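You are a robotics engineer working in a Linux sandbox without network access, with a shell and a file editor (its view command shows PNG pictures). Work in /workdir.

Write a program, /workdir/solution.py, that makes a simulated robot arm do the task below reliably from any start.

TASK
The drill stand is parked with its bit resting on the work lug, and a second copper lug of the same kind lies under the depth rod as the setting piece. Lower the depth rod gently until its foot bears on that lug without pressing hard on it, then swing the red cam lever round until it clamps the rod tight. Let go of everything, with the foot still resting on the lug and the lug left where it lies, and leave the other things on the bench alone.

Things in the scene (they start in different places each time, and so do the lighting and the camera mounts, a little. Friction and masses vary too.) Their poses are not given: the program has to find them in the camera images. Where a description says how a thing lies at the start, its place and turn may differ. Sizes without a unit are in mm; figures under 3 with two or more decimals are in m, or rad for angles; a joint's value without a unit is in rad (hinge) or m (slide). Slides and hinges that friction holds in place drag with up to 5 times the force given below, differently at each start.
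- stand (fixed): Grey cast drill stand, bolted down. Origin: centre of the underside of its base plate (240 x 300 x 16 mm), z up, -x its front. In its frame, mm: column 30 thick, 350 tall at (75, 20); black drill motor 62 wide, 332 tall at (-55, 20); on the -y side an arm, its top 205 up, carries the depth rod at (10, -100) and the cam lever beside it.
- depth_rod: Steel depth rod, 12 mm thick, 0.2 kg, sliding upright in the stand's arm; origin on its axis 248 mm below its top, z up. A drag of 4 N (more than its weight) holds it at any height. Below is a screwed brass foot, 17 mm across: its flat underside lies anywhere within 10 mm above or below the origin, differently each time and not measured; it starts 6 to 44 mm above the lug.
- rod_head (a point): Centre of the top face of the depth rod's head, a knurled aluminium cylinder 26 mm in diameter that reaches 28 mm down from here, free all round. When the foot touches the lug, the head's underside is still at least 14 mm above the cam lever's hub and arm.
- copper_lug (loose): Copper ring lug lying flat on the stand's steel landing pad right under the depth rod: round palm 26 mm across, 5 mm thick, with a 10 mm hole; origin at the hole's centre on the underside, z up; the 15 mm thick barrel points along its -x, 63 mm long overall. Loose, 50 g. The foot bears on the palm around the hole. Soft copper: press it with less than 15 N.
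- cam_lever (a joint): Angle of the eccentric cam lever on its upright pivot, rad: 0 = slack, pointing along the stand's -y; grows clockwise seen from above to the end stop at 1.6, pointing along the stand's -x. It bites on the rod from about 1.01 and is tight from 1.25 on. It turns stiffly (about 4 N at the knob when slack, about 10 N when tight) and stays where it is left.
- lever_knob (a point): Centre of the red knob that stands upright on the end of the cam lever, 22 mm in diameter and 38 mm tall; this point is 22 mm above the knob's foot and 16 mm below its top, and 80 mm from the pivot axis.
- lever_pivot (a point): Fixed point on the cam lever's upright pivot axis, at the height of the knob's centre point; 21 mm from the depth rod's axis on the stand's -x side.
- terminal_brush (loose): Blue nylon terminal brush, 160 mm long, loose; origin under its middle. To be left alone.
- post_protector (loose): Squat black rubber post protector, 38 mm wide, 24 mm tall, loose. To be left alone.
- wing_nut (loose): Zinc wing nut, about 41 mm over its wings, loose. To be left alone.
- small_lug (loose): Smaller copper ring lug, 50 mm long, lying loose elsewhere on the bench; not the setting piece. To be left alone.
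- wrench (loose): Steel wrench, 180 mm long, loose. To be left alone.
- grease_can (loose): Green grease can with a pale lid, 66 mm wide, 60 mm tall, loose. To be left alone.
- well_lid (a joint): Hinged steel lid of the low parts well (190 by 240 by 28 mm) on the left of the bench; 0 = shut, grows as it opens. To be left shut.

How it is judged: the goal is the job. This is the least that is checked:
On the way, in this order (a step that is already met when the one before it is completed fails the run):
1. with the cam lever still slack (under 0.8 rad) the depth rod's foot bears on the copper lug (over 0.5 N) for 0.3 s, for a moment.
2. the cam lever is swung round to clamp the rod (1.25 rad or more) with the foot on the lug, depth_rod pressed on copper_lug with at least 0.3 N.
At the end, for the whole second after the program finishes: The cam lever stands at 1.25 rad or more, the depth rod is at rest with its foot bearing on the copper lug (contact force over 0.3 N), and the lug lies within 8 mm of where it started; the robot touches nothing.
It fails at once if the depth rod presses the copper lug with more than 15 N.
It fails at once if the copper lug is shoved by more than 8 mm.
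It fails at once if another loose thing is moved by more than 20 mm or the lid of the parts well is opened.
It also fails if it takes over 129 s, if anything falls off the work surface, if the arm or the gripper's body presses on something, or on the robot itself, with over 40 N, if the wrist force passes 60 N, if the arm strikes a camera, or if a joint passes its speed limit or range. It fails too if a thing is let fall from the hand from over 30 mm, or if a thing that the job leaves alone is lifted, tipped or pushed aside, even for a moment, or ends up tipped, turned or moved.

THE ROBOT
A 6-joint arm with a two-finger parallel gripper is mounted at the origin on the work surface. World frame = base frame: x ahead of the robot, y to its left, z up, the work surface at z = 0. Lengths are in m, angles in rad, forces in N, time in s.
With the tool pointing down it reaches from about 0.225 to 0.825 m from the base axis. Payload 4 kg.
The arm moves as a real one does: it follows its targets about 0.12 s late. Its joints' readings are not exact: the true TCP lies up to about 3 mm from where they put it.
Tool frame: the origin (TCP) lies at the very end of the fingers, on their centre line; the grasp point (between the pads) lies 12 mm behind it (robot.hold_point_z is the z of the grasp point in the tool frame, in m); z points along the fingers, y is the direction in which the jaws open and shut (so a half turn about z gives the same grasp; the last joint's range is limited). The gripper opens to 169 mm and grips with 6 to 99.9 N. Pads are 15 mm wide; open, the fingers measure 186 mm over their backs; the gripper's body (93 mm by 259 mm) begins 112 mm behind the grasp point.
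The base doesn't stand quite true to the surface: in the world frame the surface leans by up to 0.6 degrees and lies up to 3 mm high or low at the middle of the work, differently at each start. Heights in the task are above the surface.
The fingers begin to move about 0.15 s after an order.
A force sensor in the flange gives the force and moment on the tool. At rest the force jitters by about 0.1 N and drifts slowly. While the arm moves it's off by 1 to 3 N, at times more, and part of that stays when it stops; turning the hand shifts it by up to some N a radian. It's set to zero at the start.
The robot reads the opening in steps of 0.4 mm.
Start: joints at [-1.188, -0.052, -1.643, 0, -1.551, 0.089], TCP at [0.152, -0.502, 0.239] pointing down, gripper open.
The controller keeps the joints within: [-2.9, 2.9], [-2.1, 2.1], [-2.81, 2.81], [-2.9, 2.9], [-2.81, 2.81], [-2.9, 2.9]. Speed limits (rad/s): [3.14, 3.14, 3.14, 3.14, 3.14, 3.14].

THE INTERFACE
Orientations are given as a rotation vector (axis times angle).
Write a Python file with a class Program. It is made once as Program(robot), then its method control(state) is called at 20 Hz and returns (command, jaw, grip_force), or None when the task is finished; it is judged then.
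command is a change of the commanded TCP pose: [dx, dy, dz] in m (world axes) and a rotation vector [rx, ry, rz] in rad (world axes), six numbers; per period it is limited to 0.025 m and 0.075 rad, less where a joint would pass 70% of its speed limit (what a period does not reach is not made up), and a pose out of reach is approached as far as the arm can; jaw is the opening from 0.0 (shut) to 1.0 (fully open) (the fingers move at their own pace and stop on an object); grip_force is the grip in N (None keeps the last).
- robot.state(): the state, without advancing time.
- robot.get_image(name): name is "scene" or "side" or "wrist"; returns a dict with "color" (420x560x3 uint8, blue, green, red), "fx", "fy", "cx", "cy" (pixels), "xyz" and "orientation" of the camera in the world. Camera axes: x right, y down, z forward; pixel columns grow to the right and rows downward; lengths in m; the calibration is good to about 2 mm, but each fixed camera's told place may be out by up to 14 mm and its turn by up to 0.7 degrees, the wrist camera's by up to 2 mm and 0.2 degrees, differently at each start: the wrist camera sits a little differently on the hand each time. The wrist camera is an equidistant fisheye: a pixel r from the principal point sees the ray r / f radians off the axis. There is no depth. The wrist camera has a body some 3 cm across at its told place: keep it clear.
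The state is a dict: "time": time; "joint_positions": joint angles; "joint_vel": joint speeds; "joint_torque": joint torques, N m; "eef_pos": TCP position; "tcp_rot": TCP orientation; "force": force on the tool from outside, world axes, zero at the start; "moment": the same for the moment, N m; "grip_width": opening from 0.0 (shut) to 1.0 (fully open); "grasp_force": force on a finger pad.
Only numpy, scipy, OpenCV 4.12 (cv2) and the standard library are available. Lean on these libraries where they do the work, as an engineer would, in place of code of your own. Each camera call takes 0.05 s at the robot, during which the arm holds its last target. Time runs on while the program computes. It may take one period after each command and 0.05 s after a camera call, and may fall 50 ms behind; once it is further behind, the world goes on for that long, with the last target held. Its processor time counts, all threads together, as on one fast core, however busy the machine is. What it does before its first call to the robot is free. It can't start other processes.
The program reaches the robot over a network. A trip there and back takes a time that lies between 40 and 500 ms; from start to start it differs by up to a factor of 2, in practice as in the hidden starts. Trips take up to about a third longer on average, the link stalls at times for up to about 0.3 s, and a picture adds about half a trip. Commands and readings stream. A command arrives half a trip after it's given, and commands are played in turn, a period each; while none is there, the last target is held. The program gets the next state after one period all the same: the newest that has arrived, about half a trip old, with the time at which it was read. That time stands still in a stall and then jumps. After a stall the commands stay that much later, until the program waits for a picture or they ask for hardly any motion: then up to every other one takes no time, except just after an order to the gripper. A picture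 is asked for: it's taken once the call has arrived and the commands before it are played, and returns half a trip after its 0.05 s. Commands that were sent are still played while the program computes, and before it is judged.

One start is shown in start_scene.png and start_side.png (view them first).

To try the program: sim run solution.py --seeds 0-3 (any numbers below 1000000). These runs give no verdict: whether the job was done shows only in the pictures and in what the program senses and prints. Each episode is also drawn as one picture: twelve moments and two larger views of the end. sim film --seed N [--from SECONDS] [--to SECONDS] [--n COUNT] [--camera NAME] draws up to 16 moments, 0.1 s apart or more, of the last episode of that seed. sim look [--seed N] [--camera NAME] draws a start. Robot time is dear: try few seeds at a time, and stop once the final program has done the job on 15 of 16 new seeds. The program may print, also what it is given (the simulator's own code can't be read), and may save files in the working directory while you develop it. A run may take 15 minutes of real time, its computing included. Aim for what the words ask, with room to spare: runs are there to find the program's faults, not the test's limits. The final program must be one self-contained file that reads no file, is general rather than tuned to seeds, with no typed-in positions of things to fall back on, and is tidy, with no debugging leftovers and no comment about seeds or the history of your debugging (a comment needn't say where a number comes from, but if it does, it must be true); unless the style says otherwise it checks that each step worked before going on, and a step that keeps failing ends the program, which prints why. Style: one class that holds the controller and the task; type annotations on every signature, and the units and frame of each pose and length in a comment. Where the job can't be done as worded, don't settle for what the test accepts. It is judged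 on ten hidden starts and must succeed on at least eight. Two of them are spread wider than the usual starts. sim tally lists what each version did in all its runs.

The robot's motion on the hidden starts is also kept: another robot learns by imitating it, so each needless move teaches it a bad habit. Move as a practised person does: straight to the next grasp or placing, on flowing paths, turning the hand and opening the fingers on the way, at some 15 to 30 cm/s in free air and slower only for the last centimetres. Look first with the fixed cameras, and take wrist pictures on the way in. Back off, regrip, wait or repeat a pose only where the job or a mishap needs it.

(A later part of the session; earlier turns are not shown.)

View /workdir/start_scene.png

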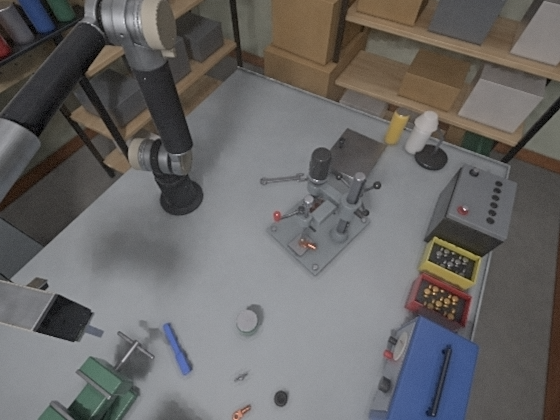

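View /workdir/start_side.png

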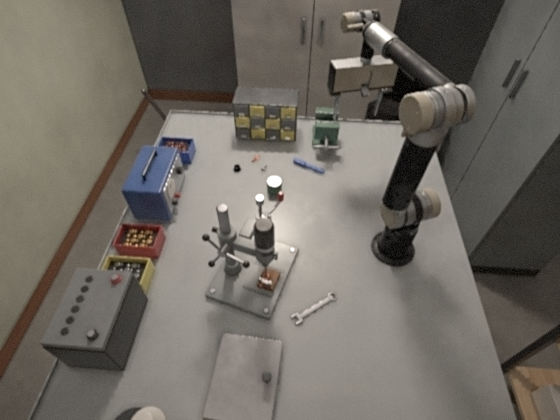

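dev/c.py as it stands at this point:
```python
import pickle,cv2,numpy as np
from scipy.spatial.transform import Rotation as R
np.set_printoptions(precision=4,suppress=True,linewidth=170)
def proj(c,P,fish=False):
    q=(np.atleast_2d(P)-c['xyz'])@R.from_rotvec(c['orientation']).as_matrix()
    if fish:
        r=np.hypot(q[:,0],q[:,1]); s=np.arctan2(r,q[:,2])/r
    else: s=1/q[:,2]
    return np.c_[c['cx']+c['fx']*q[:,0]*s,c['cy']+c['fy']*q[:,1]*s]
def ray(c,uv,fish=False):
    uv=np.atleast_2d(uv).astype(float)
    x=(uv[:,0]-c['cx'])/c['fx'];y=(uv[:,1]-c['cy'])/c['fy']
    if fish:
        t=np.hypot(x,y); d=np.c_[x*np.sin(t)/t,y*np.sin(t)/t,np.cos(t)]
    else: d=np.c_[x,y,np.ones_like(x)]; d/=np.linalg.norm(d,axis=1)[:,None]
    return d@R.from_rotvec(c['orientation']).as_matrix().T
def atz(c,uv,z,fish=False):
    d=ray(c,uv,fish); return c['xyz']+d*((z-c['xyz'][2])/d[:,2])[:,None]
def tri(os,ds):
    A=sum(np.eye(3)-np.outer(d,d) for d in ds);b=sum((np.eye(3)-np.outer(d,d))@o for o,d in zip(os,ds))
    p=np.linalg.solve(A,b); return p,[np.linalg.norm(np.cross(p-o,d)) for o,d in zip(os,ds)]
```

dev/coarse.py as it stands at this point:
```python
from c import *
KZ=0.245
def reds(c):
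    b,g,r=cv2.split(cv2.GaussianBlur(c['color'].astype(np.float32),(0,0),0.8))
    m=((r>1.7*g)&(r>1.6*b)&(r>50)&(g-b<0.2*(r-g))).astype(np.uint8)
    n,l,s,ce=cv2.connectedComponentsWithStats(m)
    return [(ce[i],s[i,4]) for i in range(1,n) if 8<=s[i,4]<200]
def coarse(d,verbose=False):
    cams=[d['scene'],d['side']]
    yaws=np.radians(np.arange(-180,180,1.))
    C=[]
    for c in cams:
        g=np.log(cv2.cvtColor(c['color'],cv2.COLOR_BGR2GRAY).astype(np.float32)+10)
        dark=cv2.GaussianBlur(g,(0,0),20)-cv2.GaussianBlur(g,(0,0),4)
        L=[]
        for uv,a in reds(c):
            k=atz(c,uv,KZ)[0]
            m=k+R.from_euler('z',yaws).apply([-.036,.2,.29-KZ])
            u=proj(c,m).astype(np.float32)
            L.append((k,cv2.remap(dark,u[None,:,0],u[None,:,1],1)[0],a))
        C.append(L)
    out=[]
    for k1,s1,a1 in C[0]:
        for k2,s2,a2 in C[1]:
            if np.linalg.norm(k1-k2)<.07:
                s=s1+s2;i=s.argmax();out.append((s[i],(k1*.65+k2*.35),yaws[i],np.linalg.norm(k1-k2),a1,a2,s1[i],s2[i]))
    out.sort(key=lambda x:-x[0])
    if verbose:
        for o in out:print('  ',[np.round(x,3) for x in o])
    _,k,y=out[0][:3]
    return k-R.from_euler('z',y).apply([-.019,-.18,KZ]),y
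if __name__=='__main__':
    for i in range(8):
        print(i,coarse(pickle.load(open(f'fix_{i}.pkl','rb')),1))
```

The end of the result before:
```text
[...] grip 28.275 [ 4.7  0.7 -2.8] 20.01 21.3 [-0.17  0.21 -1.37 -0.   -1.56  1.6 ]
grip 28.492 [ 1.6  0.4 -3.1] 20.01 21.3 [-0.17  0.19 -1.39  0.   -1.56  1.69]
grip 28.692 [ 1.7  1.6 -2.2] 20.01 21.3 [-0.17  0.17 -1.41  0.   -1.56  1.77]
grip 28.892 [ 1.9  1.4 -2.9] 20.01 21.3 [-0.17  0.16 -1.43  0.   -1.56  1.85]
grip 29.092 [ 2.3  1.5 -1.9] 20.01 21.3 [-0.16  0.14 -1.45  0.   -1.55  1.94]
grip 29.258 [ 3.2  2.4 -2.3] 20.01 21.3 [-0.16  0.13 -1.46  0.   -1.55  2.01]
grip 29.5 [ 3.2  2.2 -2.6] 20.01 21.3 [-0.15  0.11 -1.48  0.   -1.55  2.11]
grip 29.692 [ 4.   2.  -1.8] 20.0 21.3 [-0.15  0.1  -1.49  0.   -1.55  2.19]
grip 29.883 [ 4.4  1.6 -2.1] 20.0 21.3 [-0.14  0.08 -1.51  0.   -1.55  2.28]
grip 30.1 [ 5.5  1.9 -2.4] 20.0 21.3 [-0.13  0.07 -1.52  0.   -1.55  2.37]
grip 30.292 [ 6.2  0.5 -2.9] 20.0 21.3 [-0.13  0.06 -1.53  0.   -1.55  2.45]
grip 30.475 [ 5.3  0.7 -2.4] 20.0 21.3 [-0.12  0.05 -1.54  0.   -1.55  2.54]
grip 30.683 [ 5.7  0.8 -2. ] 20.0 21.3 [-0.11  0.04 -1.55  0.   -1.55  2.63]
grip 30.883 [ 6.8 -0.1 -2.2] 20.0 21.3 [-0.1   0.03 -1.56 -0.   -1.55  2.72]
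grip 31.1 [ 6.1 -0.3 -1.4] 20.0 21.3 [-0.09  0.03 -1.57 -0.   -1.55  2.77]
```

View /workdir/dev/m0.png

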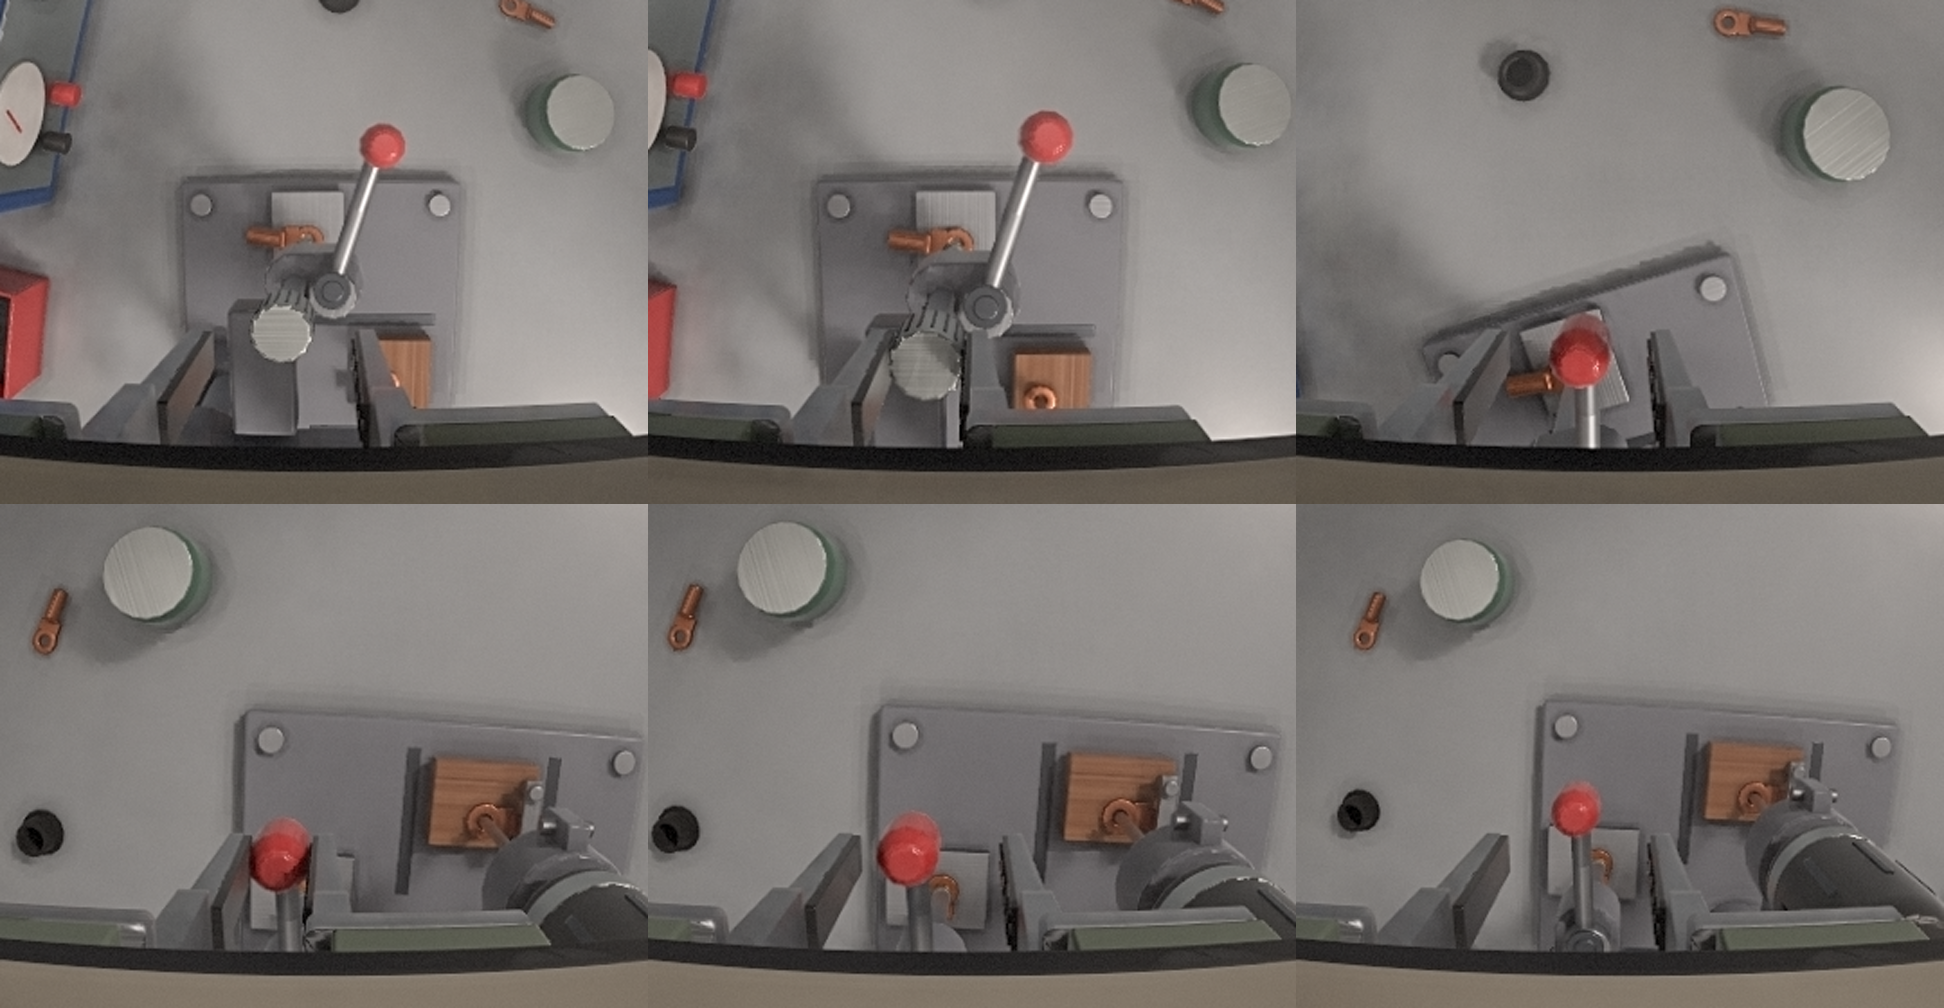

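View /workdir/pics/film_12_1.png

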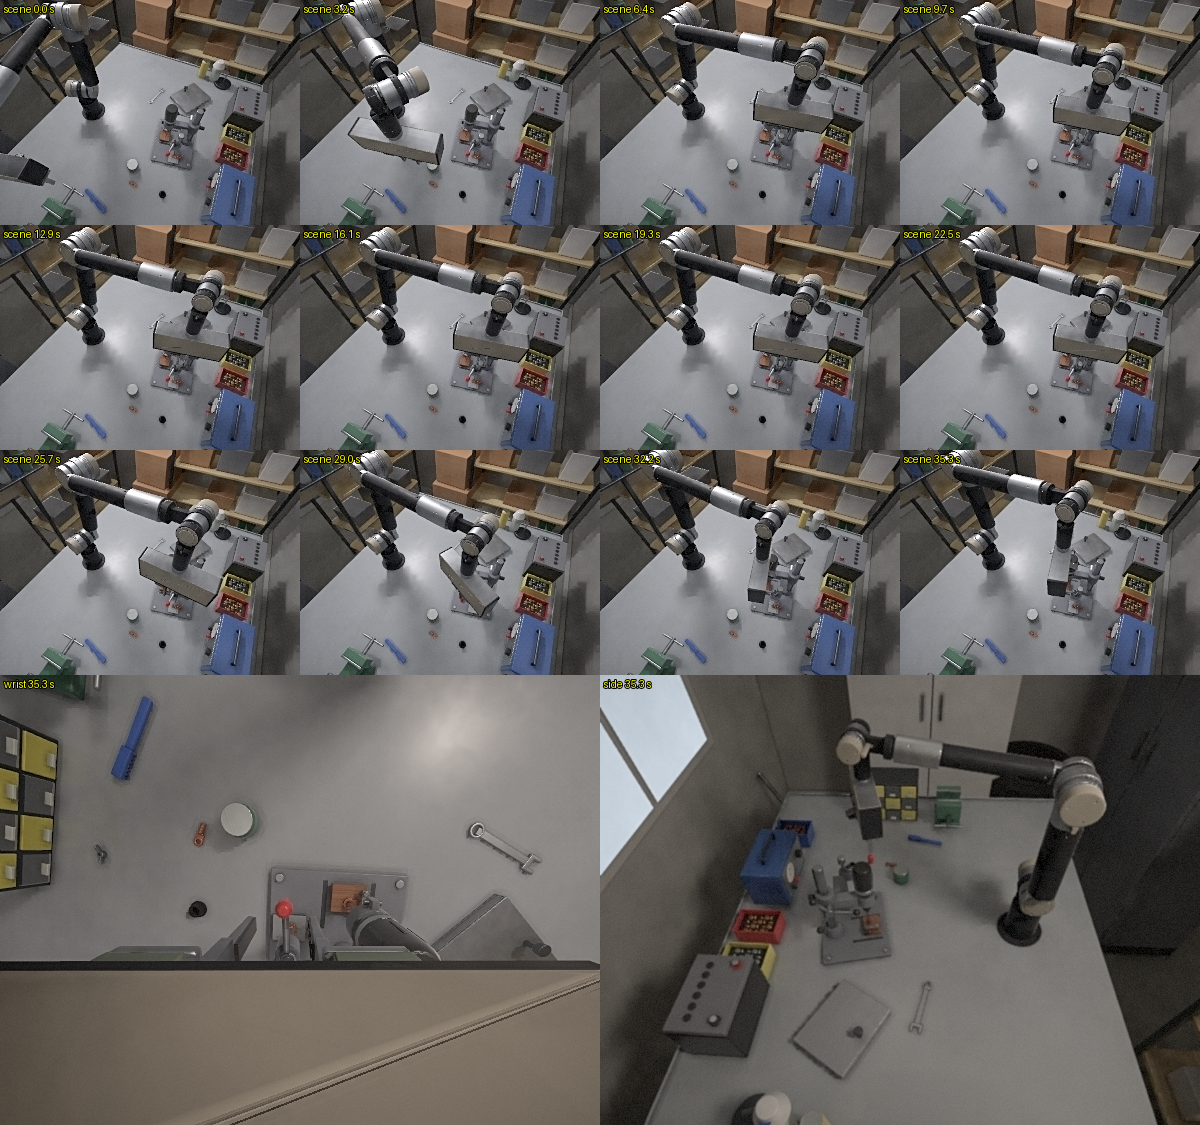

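```bash
cd /workdir/dev; cat > coarse.py <<'E'
from c import *
from scipy import ndimage
KZ=0.24
def reds(c):
    b,g,r=cv2.split(cv2.GaussianBlur(c['color'].astype(np.float32),(0,0),1.0))
    red=np.maximum((r-g-np.abs(g-b))/(r+20),0)
    blob=cv2.GaussianBlur(red,(0,0),1.5)-cv2.GaussianBlur(red,(0,0),6)
    v,u=np.nonzero((blob>.1)&(blob==cv2.dilate(blob,np.ones((9,9)))))
    return [((a,b),blob[b,a]) for a,b in zip(u,v)]
def coarse(d,verbose=False):
    cams=[d['scene'],d['side']]
    yaws=np.radians(np.arange(-180,180,1.))
    C=[]
    for c in cams:
        g=np.log(cv2.cvtColor(c['color'],cv2.COLOR_BGR2GRAY).astype(np.float32)+10)
        g=cv2.GaussianBlur(g,(0,0),4)
        dark=cv2.morphologyEx(g,cv2.MORPH_BLACKHAT,np.ones((41,41)))
        L=[]
        for uv,a in reds(c):
            k=atz(c,uv,KZ)[0]
            s=[]
            for z in (.27,.31):
                m=k+R.from_euler('z',yaws).apply([-.032,.199,z-KZ])
                u=proj(c,m).astype(np.float32)
                s.append(cv2.remap(dark,u[None,:,0],u[None,:,1],1)[0])
            L.append((k,np.mean(s,0),a))
        C.append(L)
    out=[]
    for k1,s1,a1 in C[0]:
        for k2,s2,a2 in C[1]:
            if np.linalg.norm(k1-k2)<.08:
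                s=np.sqrt(s1*s2);i=s.argmax();out.append((s[i],(k1*.7+k2*.3),yaws[i],np.linalg.norm(k1-k2),a1,a2,s1[i],s2[i]))
    out.sort(key=lambda x:-x[0])
    if verbose:
        for o in out:print('  ',np.hstack(o).round(3))
    _,k,y=out[0][:3]
    return k-R.from_euler('z',y).apply([-.023,-.179,KZ]),y
if __name__=='__main__':
    for i in range(8):
        print(i,coarse(pickle.load(open(f'fix_{i}.pkl','rb')),1))
E
python3 coarse.py; python3 -c "
from c import *
L=pickle.load(open('push_69538.pkl','rb'))['log']
for l in L[:12]+L[12:80:5]:print(l['time'],l['eef_pos']*1e3,l['tcp_rot'],l['cmd']*1e3)
print(np.diff([l['time'] for l in L]).round(2))"
```

```text
   [ 0.685  0.472 -0.073  0.24  -0.017  0.008  0.207  0.236  0.69   0.681]
   [0.474 0.881 0.269 0.24  0.454 0.021 0.197 0.187 0.466 0.482]
   [0.459 0.889 0.261 0.24  0.506 0.049 0.197 0.188 0.528 0.4  ]
   [0.383 0.87  0.269 0.24  0.105 0.05  0.197 0.186 0.328 0.446]
   [ 0.287  0.822  0.022  0.24  -0.75   0.074  0.197  0.183  0.512  0.161]
   [ 0.273  0.819 -0.206  0.24  -0.506  0.019  0.234  0.188  0.335  0.223]
0 (array([0.4985, 0.1056, 0.    ]), np.float64(-0.017453292519943295))
   [ 0.782  0.619 -0.152  0.24   0.105  0.012  0.31   0.248  0.845  0.723]
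   [ 0.54   0.826 -0.213  0.24   2.077  0.027  0.297  0.169  1.151  0.254]
   [0.536 0.882 0.255 0.24  0.419 0.007 0.208 0.177 0.62  0.464]
   [0.499 0.877 0.255 0.24  0.349 0.022 0.208 0.172 0.541 0.461]
   [ 0.469  0.89   0.245  0.24  -0.489  0.046  0.208  0.18   0.553  0.398]
   [ 0.464  0.817 -0.019  0.24   1.396  0.075  0.111  0.197  0.325  0.664]
   [0.385 0.825 0.008 0.24  1.536 0.07  0.281 0.197 0.314 0.473]
1 (array([0.6237, 0.0286, 0.    ]), np.float64(0.10471975511965978))
   [ 0.73   0.448 -0.154  0.24  -0.716  0.026  0.297  0.213  0.961  0.554]
   [ 0.498  0.861  0.27   0.24  -0.017  0.063  0.159  0.184  0.472  0.526]
   [0.367 0.879 0.27  0.24  0.14  0.018 0.159 0.183 0.333 0.404]
   [ 0.362  0.828 -0.201  0.24  -0.506  0.037  0.266  0.16   0.396  0.331]
   [0.329 0.888 0.27  0.24  3.124 0.033 0.159 0.194 0.654 0.165]
   [ 0.324  0.83   0.025  0.24  -2.985  0.048  0.269  0.16   0.327  0.32 ]
   [0.307 0.895 0.262 0.24  0.524 0.068 0.159 0.183 0.208 0.455]
2 (array([ 0.5829, -0.034 ,  0.    ]), np.float64(-0.7155849933176751))
   [ 0.745  0.465 -0.088  0.24   0.157  0.004  0.294  0.242  0.952  0.583]
   [0.641 0.875 0.288 0.24  0.471 0.078 0.148 0.168 0.429 0.957]
   [0.588 0.867 0.259 0.24  0.122 0.039 0.148 0.182 0.563 0.614]
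   [0.537 0.881 0.259 0.24  0.471 0.024 0.148 0.194 0.429 0.672]
   [0.475 0.888 0.25  0.24  0.541 0.061 0.148 0.199 0.474 0.476]
   [ 0.449  0.825 -0.214  0.24  -0.471  0.051  0.272  0.159  0.657  0.307]
   [ 0.371  0.824  0.013  0.24  -0.663  0.065  0.249  0.143  0.528  0.261]
3 (array([0.4598, 0.0926, 0.    ]), np.float64(0.15707963267948966))
   [ 0.599  0.618 -0.212  0.24  -0.209  0.01   0.275  0.206  0.52   0.689]
   [0.422 0.887 0.258 0.24  0.489 0.062 0.212 0.173 0.631 0.282]
   [0.403 0.869 0.266 0.24  0.332 0.035 0.212 0.132 0.485 0.335]
   [ 0.277  0.823 -0.205  0.24  -0.506  0.043  0.275  0.13   0.36   0.214]
   [ 0.265  0.822  0.021  0.24  -0.611  0.058  0.25   0.106  0.318  0.221]
4 (array([ 0.6779, -0.0413,  0.    ]), np.float64(-0.20943951023931956))
   [ 0.723  0.55  -0.125  0.24  -0.209  0.015  0.301  0.242  0.881  0.594]
   [0.468 0.866 0.255 0.24  0.087 0.042 0.194 0.183 0.471 0.465]
   [0.461 0.881 0.255 0.24  0.454 0.014 0.194 0.182 0.443 0.479]
   [0.425 0.888 0.246 0.24  0.489 0.051 0.194 0.195 0.459 0.394]
   [ 0.376  0.826  0.009  0.24  -0.75   0.067  0.272  0.177  0.534  0.265]
   [ 0.308  0.823 -0.214  0.24  -0.506  0.021  0.28   0.168  0.358  0.265]
5 (array([0.6099, 0.0453, 0.    ]), np.float64(-0.20943951023931956))
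   [ 0.742  0.558 -0.16   0.24  -0.052  0.009  0.26   0.223  0.758  0.725]
   [ 0.5    0.823 -0.01   0.24  -0.262  0.062  0.115  0.172  0.51   0.491]
   [0.459 0.883 0.299 0.24  0.419 0.077 0.207 0.175 0.492 0.428]
   [0.434 0.872 0.268 0.24  0.087 0.056 0.207 0.154 0.405 0.465]
   [ 0.42   0.879  0.267  0.24  -0.873  0.037  0.207  0.159  0.398  0.444]
   [0.388 0.897 0.259 0.24  0.471 0.067 0.207 0.188 0.514 0.292]
   [ 0.328  0.83   0.021  0.24  -0.628  0.062  0.219  0.172  0.379  0.284]
   [ 0.321  0.84   0.022  0.24  -0.524  0.078  0.209  0.172  0.293  0.352]
   [ 0.257  0.831 -0.209  0.24  -0.506  0.051  0.268  0.155  0.323  0.205]
6 (array([0.5906, 0.0172, 0.    ]), np.float64(-0.05235987755982989))
   [ 0.681  0.457 -0.029  0.24  -0.052  0.014  0.278  0.211  0.694  0.668]
   [0.656 0.866 0.264 0.24  0.14  0.038 0.215 0.178 0.578 0.745]
   [0.554 0.88  0.263 0.24  0.419 0.028 0.215 0.176 0.428 0.718]
   [0.469 0.888 0.255 0.24  0.471 0.067 0.215 0.227 0.427 0.515]
   [ 0.405  0.81  -0.019  0.24  -0.663  0.061  0.146  0.135  0.59   0.278]
   [ 0.334  0.82   0.012  0.24  -0.698  0.054  0.242  0.135  0.418  0.267]
   [ 0.25   0.817 -0.213  0.24  -0.471  0.044  0.277  0.144  0.271  0.23 ]
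7 (array([0.4893, 0.1489, 0.    ]), np.float64(-0.05235987755982989))
0.0 [ 153.496  -502.2594  238.2897] [-2.5206  1.8708 -0.0041] [ 153.8586 -502.0118  238.3894]
0.9 [ 153.5345 -502.2941  238.3613] [-2.5206  1.8708 -0.0043] [ 154.9285 -501.2811  238.6834]
0.95 [ 153.527  -502.2572  238.3307] [-2.5206  1.8708 -0.0042] [ 156.6791 -500.0855  239.1645]
1.0333 [ 153.5208 -502.2576  238.3298] [-2.5206  1.8707 -0.0041] [ 159.0837 -498.4433  239.8254]
1.0833 [ 153.5131 -502.2976  238.3458] [-2.5207  1.8708 -0.0042] [ 162.1156 -496.3727  240.6586]
1.1167 [ 153.5393 -502.2853  238.3293] [-2.5207  1.8708 -0.0042] [ 165.7481 -493.892   241.6569]
1.1833 [ 153.5072 -502.309   238.3522] [-2.5206  1.8709 -0.0042] [ 169.9545 -491.0193  242.813 ]
1.225 [ 153.4935 -502.2792  238.3358] [-2.5206  1.8709 -0.0042] [ 174.708  -487.7728  244.1194]
1.2833 [ 153.605  -502.2409  238.363 ] [-2.5208  1.8706 -0.0042] [ 179.9821 -484.1709  245.5688]
1.3167 [ 153.8245 -502.182   238.4499] [-2.5209  1.8706 -0.0045] [ 185.7501 -480.2318  247.154 ]
1.3667 [ 154.5794 -501.9478  238.7778] [-2.521   1.8713 -0.0051] [ 191.9851 -475.9736  248.8676]
1.425 [ 156.0445 -501.3575  239.5277] [-2.5215  1.8726 -0.0058] [ 198.6606 -471.4147  250.7022]
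1.4583 [ 157.2585 -500.6902  240.132 ] [-2.5215  1.8735 -0.0061] [ 205.7498 -466.5732  252.6505]
1.7167 [ 175.7198 -487.7755  246.099 ] [ 2.5175 -1.8781  0.0042] [ 246.4678 -438.7652  263.8409]
1.95 [ 200.8518 -469.4193  252.4134] [ 2.5114 -1.8866  0.0001] [ 293.5254 -406.6276  276.7737]
2.225 [ 244.0571 -437.8184  262.1729] [-2.501   1.8996  0.0072] [ 343.586  -372.4392  290.5317]
2.4833 [ 292.4638 -404.6279  275.6756] [-2.4919  1.9125  0.0067] [ 393.3129 -338.4787  304.198 ]
2.725 [ 340.4527 -371.729   290.1643] [ 2.4821 -1.9247 -0.0043] [ 439.3695 -307.0248  316.8556]
2.975 [ 389.9649 -337.8328  303.8761] [ 2.472  -1.9371 -0.0049] [ 478.4192 -280.3561  327.5875]
3.225 [ 436.4896 -305.5652  316.5851] [ 2.4643 -1.946  -0.0055] [ 507.1253 -260.7516  335.4768]
3.475 [ 476.0681 -278.6986  327.3736] [ 2.4571 -1.955  -0.0039] [ 522.1513 -250.4897  339.6063]
3.725 [ 505.116  -260.3963  335.5189] [ 2.4505 -1.9627 -0.0037] [ 528.1624 -242.8467  339.6313]
3.975 [ 520.1443 -250.9811  339.5266] [ 2.4462 -1.9674 -0.0044] [ 551.6207 -208.7005  337.7424]
4.2083 [ 524.2301 -245.6577  340.0002] [ 2.4396 -1.9718 -0.0075] [ 585.6776 -159.1269  335.    ]
4.475 [ 548.8201 -209.7551  338.0894] [ 2.4419 -1.9682 -0.0076] [ 619.7345 -109.5532  332.2576]
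4.725 [ 582.896  -160.4163  335.3499] [ 2.4432 -1.9666 -0.0068] [643.1928 -75.407  330.3687]
[0.9  0.05 0.08 0.05 0.03 0.07 0.04 0.06 0.03 0.05 0.06 0.03 0.08 0.04 0.05 0.04 0.05 0.06 0.06 0.05 0.04 0.02 0.03 0.05 0.09 0.06 0.04 0.05 0.06 0.05 0.05 0.05 0.04
 0.05 0.06 0.02 0.07 0.05 0.06 0.05 0.05 0.04 0.06 0.03 0.05 0.05 0.06 0.05 0.06 0.04 0.05 0.05 0.05 0.04 0.05 0.06 0.05 0.04 0.07 0.04 0.06 0.04 0.05 0.04 0.07 0.02
 0.05 0.07 0.05 0.04 0.05 0.06 0.04 0.05 0.07 0.04 0.05 0.05 0.04 0.05 0.05 0.59 0.07 0.02 0.05 0.07 0.04 0.05 0.06 0.05 0.06 0.04 0.05 0.05 0.05 0.06 0.03 0.04 0.06
 0.07 0.05 0.05 0.05 0.05 0.05 0.04 0.04 0.06 0.06 0.05 0.05 0.04 0.02 0.03 0.09 0.05 0.06 0.05 0.04 0.06 0.04 0.05 0.04 0.03 0.05 0.07 0.06 0.03 0.05 0.07 0.06 0.05
 0.04 0.05 0.04 0.05 0.06 0.04 0.05 0.06 0.06 0.03 0.07 0.03 0.04 0.07 0.06 0.04 0.06 0.04 0.05 0.06 0.05 0.04 0.03 0.05 0.03 0.08 0.02 0.05 0.09 0.05 0.05 0.05 0.06
 0.04 0.06 0.03 0.05 0.03 0.07 0.05 0.04 0.04 0.08 0.05 0.05 0.03 0.07 0.04 0.05 0.03 0.07 0.03 0.05 0.07 0.04 0.07 0.04 0.06 0.05 0.04 0.01 0.1  0.03 0.07 0.03 0.04
 0.07 0.05 0.03 0.07 0.06 0.04 0.03 0.07 0.06 0.05 0.05 0.04 0.05 0.01 0.05 0.09 0.06 0.04 0.05 0.05 0.03 0.07 0.06 0.04 0.03 0.07 0.04 0.05 0.06 0.04 0.02 0.08 0.05
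 0.05 0.03 0.02 0.1  0.04 0.06 0.03 0.05 0.07 0.04 0.05 0.03 0.05 0.06 0.07 0.04 0.05 0.06 0.05 0.04 0.03 0.07 0.06 0.04 0.04 0.05 0.03 0.09 0.05 0.03 0.07 0.05 0.05
 0.03 0.06 0.06 0.05 0.04 0.03 0.07 0.04 0.05 0.07 0.04 0.05 0.05 0.06 0.03 0.05 0.06 0.04 0.03 0.08 0.06 0.05 0.04 0.02 0.07 0.06 0.03 0.03 0.1  0.04 0.06 0.04 0.05
 0.04 0.05 0.06 0.06 0.02 0.05 0.06 0.07 0.04 0.05 0.04 0.06 0.06 0.05 0.02 0.08 0.03 0.05 0.07 0.04 0.06 0.06 0.03 0.05 0.03 0.07 0.04 0.07 0.03 0.06 0.05 0.05 0.06
 0.02 0.07 0.05 0.04 0.05 0.06 0.05 0.05 0.03 0.04 0.08 0.04 0.06 0.04 0.04 0.04 0.03 0.05 0.04 0.09 0.05 0.05 0.05 0.06 0.04 0.05 0.06 0.05 0.03 0.07 0.02 0.04 0.08
 0.04 0.04 0.05 0.07 0.03 0.05 0.05 0.07 0.03 0.05 0.05 0.03 0.07 0.05 0.05 0.06 0.03 0.04 0.07 0.06 0.03 0.06 0.06 0.04 0.03 0.07 0.05 0.05 0.05 0.05 0.04 0.06 0.05
 0.05 0.04 0.03 0.07 0.04 0.05 0.05 0.05 0.06 0.04 0.05 0.05 0.05 0.05 0.06 0.03 0.07 0.06 0.03 0.05 0.05 0.07 0.04 0.06 0.04 0.05 0.05 0.05 0.05 0.03 0.05 0.07 0.05
 0.03 0.06 0.04 0.07 0.04 0.05 0.05 0.05 0.04 0.06 0.05 0.05 0.03 0.07 0.57 0.03 0.07 0.03 0.05 0.07 0.05 0.04 0.05 0.05 0.04 0.06 0.04 0.02 0.09 0.05 0.05 0.05 0.03
 0.05 0.07 0.04 0.06 0.04 0.06 0.05 0.05 0.04 0.05 0.05 0.06 0.05 0.04 0.06 0.04 0.03 0.04 0.07 0.04 0.07 0.03 0.05 0.05 0.06 0.03 0.06 0.07 0.02 0.05 0.07 0.06 0.05
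 0.04 0.05 0.   0.   0.16 0.03 0.06 0.05 0.05 0.05 0.04 0.06 0.06 0.04 0.06 0.05 0.04 0.02 0.04 0.1  0.04 0.04 0.06 0.05 0.05 0.06 0.04 0.05 0.06 0.04 0.03 0.05 0.07
 0.06 0.04 0.05 0.04 0.59 0.02 0.08 0.03 0.03 0.09 0.06 0.05 0.04 0.04 0.06 0.05 0.55 0.05 0.04 0.04 0.05 0.04 0.05 0.07 0.04 0.05]
```

```bash
cd /workdir/dev; python3 - <<'E'
s=open('coarse.py').read()
s=s.replace("        L=[]\n","""        L=[]
        b,gg,r=cv2.split(cv2.GaussianBlur(c['color'].astype(np.float32),(0,0),1.0))
        wood=cv2.GaussianBlur(np.maximum(np.minimum(r-gg,2*(gg-b))/(r+20)-.1,0),(0,0),6)
""")
s=s.replace("            L.append((k,np.mean(s,0),a))","""            u=proj(c,k+R.from_euler('z',yaws).apply([-.044,.199,.036-KZ])).astype(np.float32)
            L.append((k,np.mean(s,0),cv2.remap(wood,u[None,:,0],u[None,:,1],1)[0]))""")
s=s.replace("i=s.argmax();out.append((s[i],","i=s.argmax();out.append((s[i]*(a1[i]+a2[i]),").replace("a1,a2,s1[i]","a1[i],a2[i],s1[i]").replace("blob>.1","blob>.07").replace("for o in out:","for o in out[:3]:")
open('coarse.py','w').write(s)
E
python3 coarse.py
cat c.py > head.py; sed '1d;/__main__/,$d' coarse.py >> head.py; cat base.py >> head.py; cp head.py p2.py; cat >> p2.py <<'E'
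class Program(Base):
    name='w'
    def run(s):
        s.start(); s.jaw=.02
        yield from s.move(s.W(-.05,-.16,.36),R.from_euler('z',np.pi-.4)*s.down,v=.25); yield from s.wait(.1);s.pic();s.pic()
        print(s.key,s.o,s.yaw,[(p['st']['eef_pos']-p['cmd'])*1e3 for p in s.pics],s.pics[0]['st']['joint_positions'])
E

```

```text
   [ 0.046  0.472 -0.073  0.24  -0.017  0.008  0.013  0.054  0.69   0.681]
   [ 0.014  0.822  0.022  0.24  -0.75   0.074  0.046  0.004  0.512  0.161]
   [ 0.     0.819 -0.206  0.24  -0.506  0.019  0.     0.     0.335  0.223]
0 (array([0.4985, 0.1056, 0.    ]), np.float64(-0.017453292519943295))
   [ 0.096  0.619 -0.152  0.24   0.105  0.012  0.079  0.045  0.845  0.723]
   [ 0.034  0.659 -0.148  0.24   0.279  0.067  0.047  0.04   0.491  0.307]
   [ 0.012  0.817 -0.019  0.24   1.396  0.075  0.002  0.024  0.325  0.664]
1 (array([0.6237, 0.0286, 0.    ]), np.float64(0.10471975511965978))
   [ 0.098  0.448 -0.154  0.24  -0.716  0.026  0.05   0.084  0.961  0.554]
   [ 0.045  0.82  -0.005  0.24  -0.646  0.058  0.092  0.007  0.99   0.214]
   [0.041 0.888 0.27  0.24  3.124 0.033 0.046 0.078 0.654 0.165]
2 (array([ 0.5829, -0.034 ,  0.    ]), np.float64(-0.7155849933176751))
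   [ 0.065  0.465 -0.088  0.24   0.157  0.004  0.04   0.047  0.952  0.583]
   [ 0.065  0.814 -0.011  0.24  -0.663  0.058  0.102  0.009  1.306  0.261]
   [ 0.026  0.824  0.013  0.24  -0.663  0.065  0.06   0.009  0.528  0.261]
3 (array([0.4598, 0.0926, 0.    ]), np.float64(0.15707963267948966))
   [ 0.051  0.618 -0.212  0.24  -0.209  0.01   0.052  0.033  0.52   0.689]
   [ 0.019  0.665 -0.204  0.24   0.244  0.06   0.064  0.001  0.394  0.218]
   [ 0.006  0.822  0.021  0.24  -0.611  0.058  0.014  0.007  0.318  0.221]
4 (array([ 0.6779, -0.0413,  0.    ]), np.float64(-0.20943951023931956))
   [ 0.053  0.55  -0.125  0.24  -0.209  0.015  0.027  0.046  0.881  0.594]
   [ 0.04   0.826  0.009  0.24  -0.75   0.067  0.092  0.015  0.534  0.265]
   [ 0.     0.823 -0.214  0.24  -0.506  0.021  0.     0.     0.358  0.265]
5 (array([0.6099, 0.0453, 0.    ]), np.float64(-0.20943951023931956))
   [ 0.09   0.558 -0.16   0.24  -0.052  0.009  0.057  0.064  0.758  0.725]
   [ 0.024  0.601 -0.159  0.24   0.14   0.063  0.025  0.035  0.516  0.297]
   [ 0.009  0.83   0.021  0.24  -0.628  0.062  0.022  0.004  0.379  0.284]
6 (array([0.5906, 0.0172, 0.    ]), np.float64(-0.05235987755982989))
   [ 0.033  0.457 -0.029  0.24  -0.052  0.014  0.004  0.044  0.694  0.668]
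   [ 0.028  0.81  -0.019  0.24  -0.663  0.061  0.067  0.001  0.59   0.278]
   [ 0.02   0.82   0.012  0.24  -0.698  0.054  0.058  0.002  0.418  0.267]
7 (array([0.4893, 0.1489, 0.    ]), np.float64(-0.05235987755982989))
```

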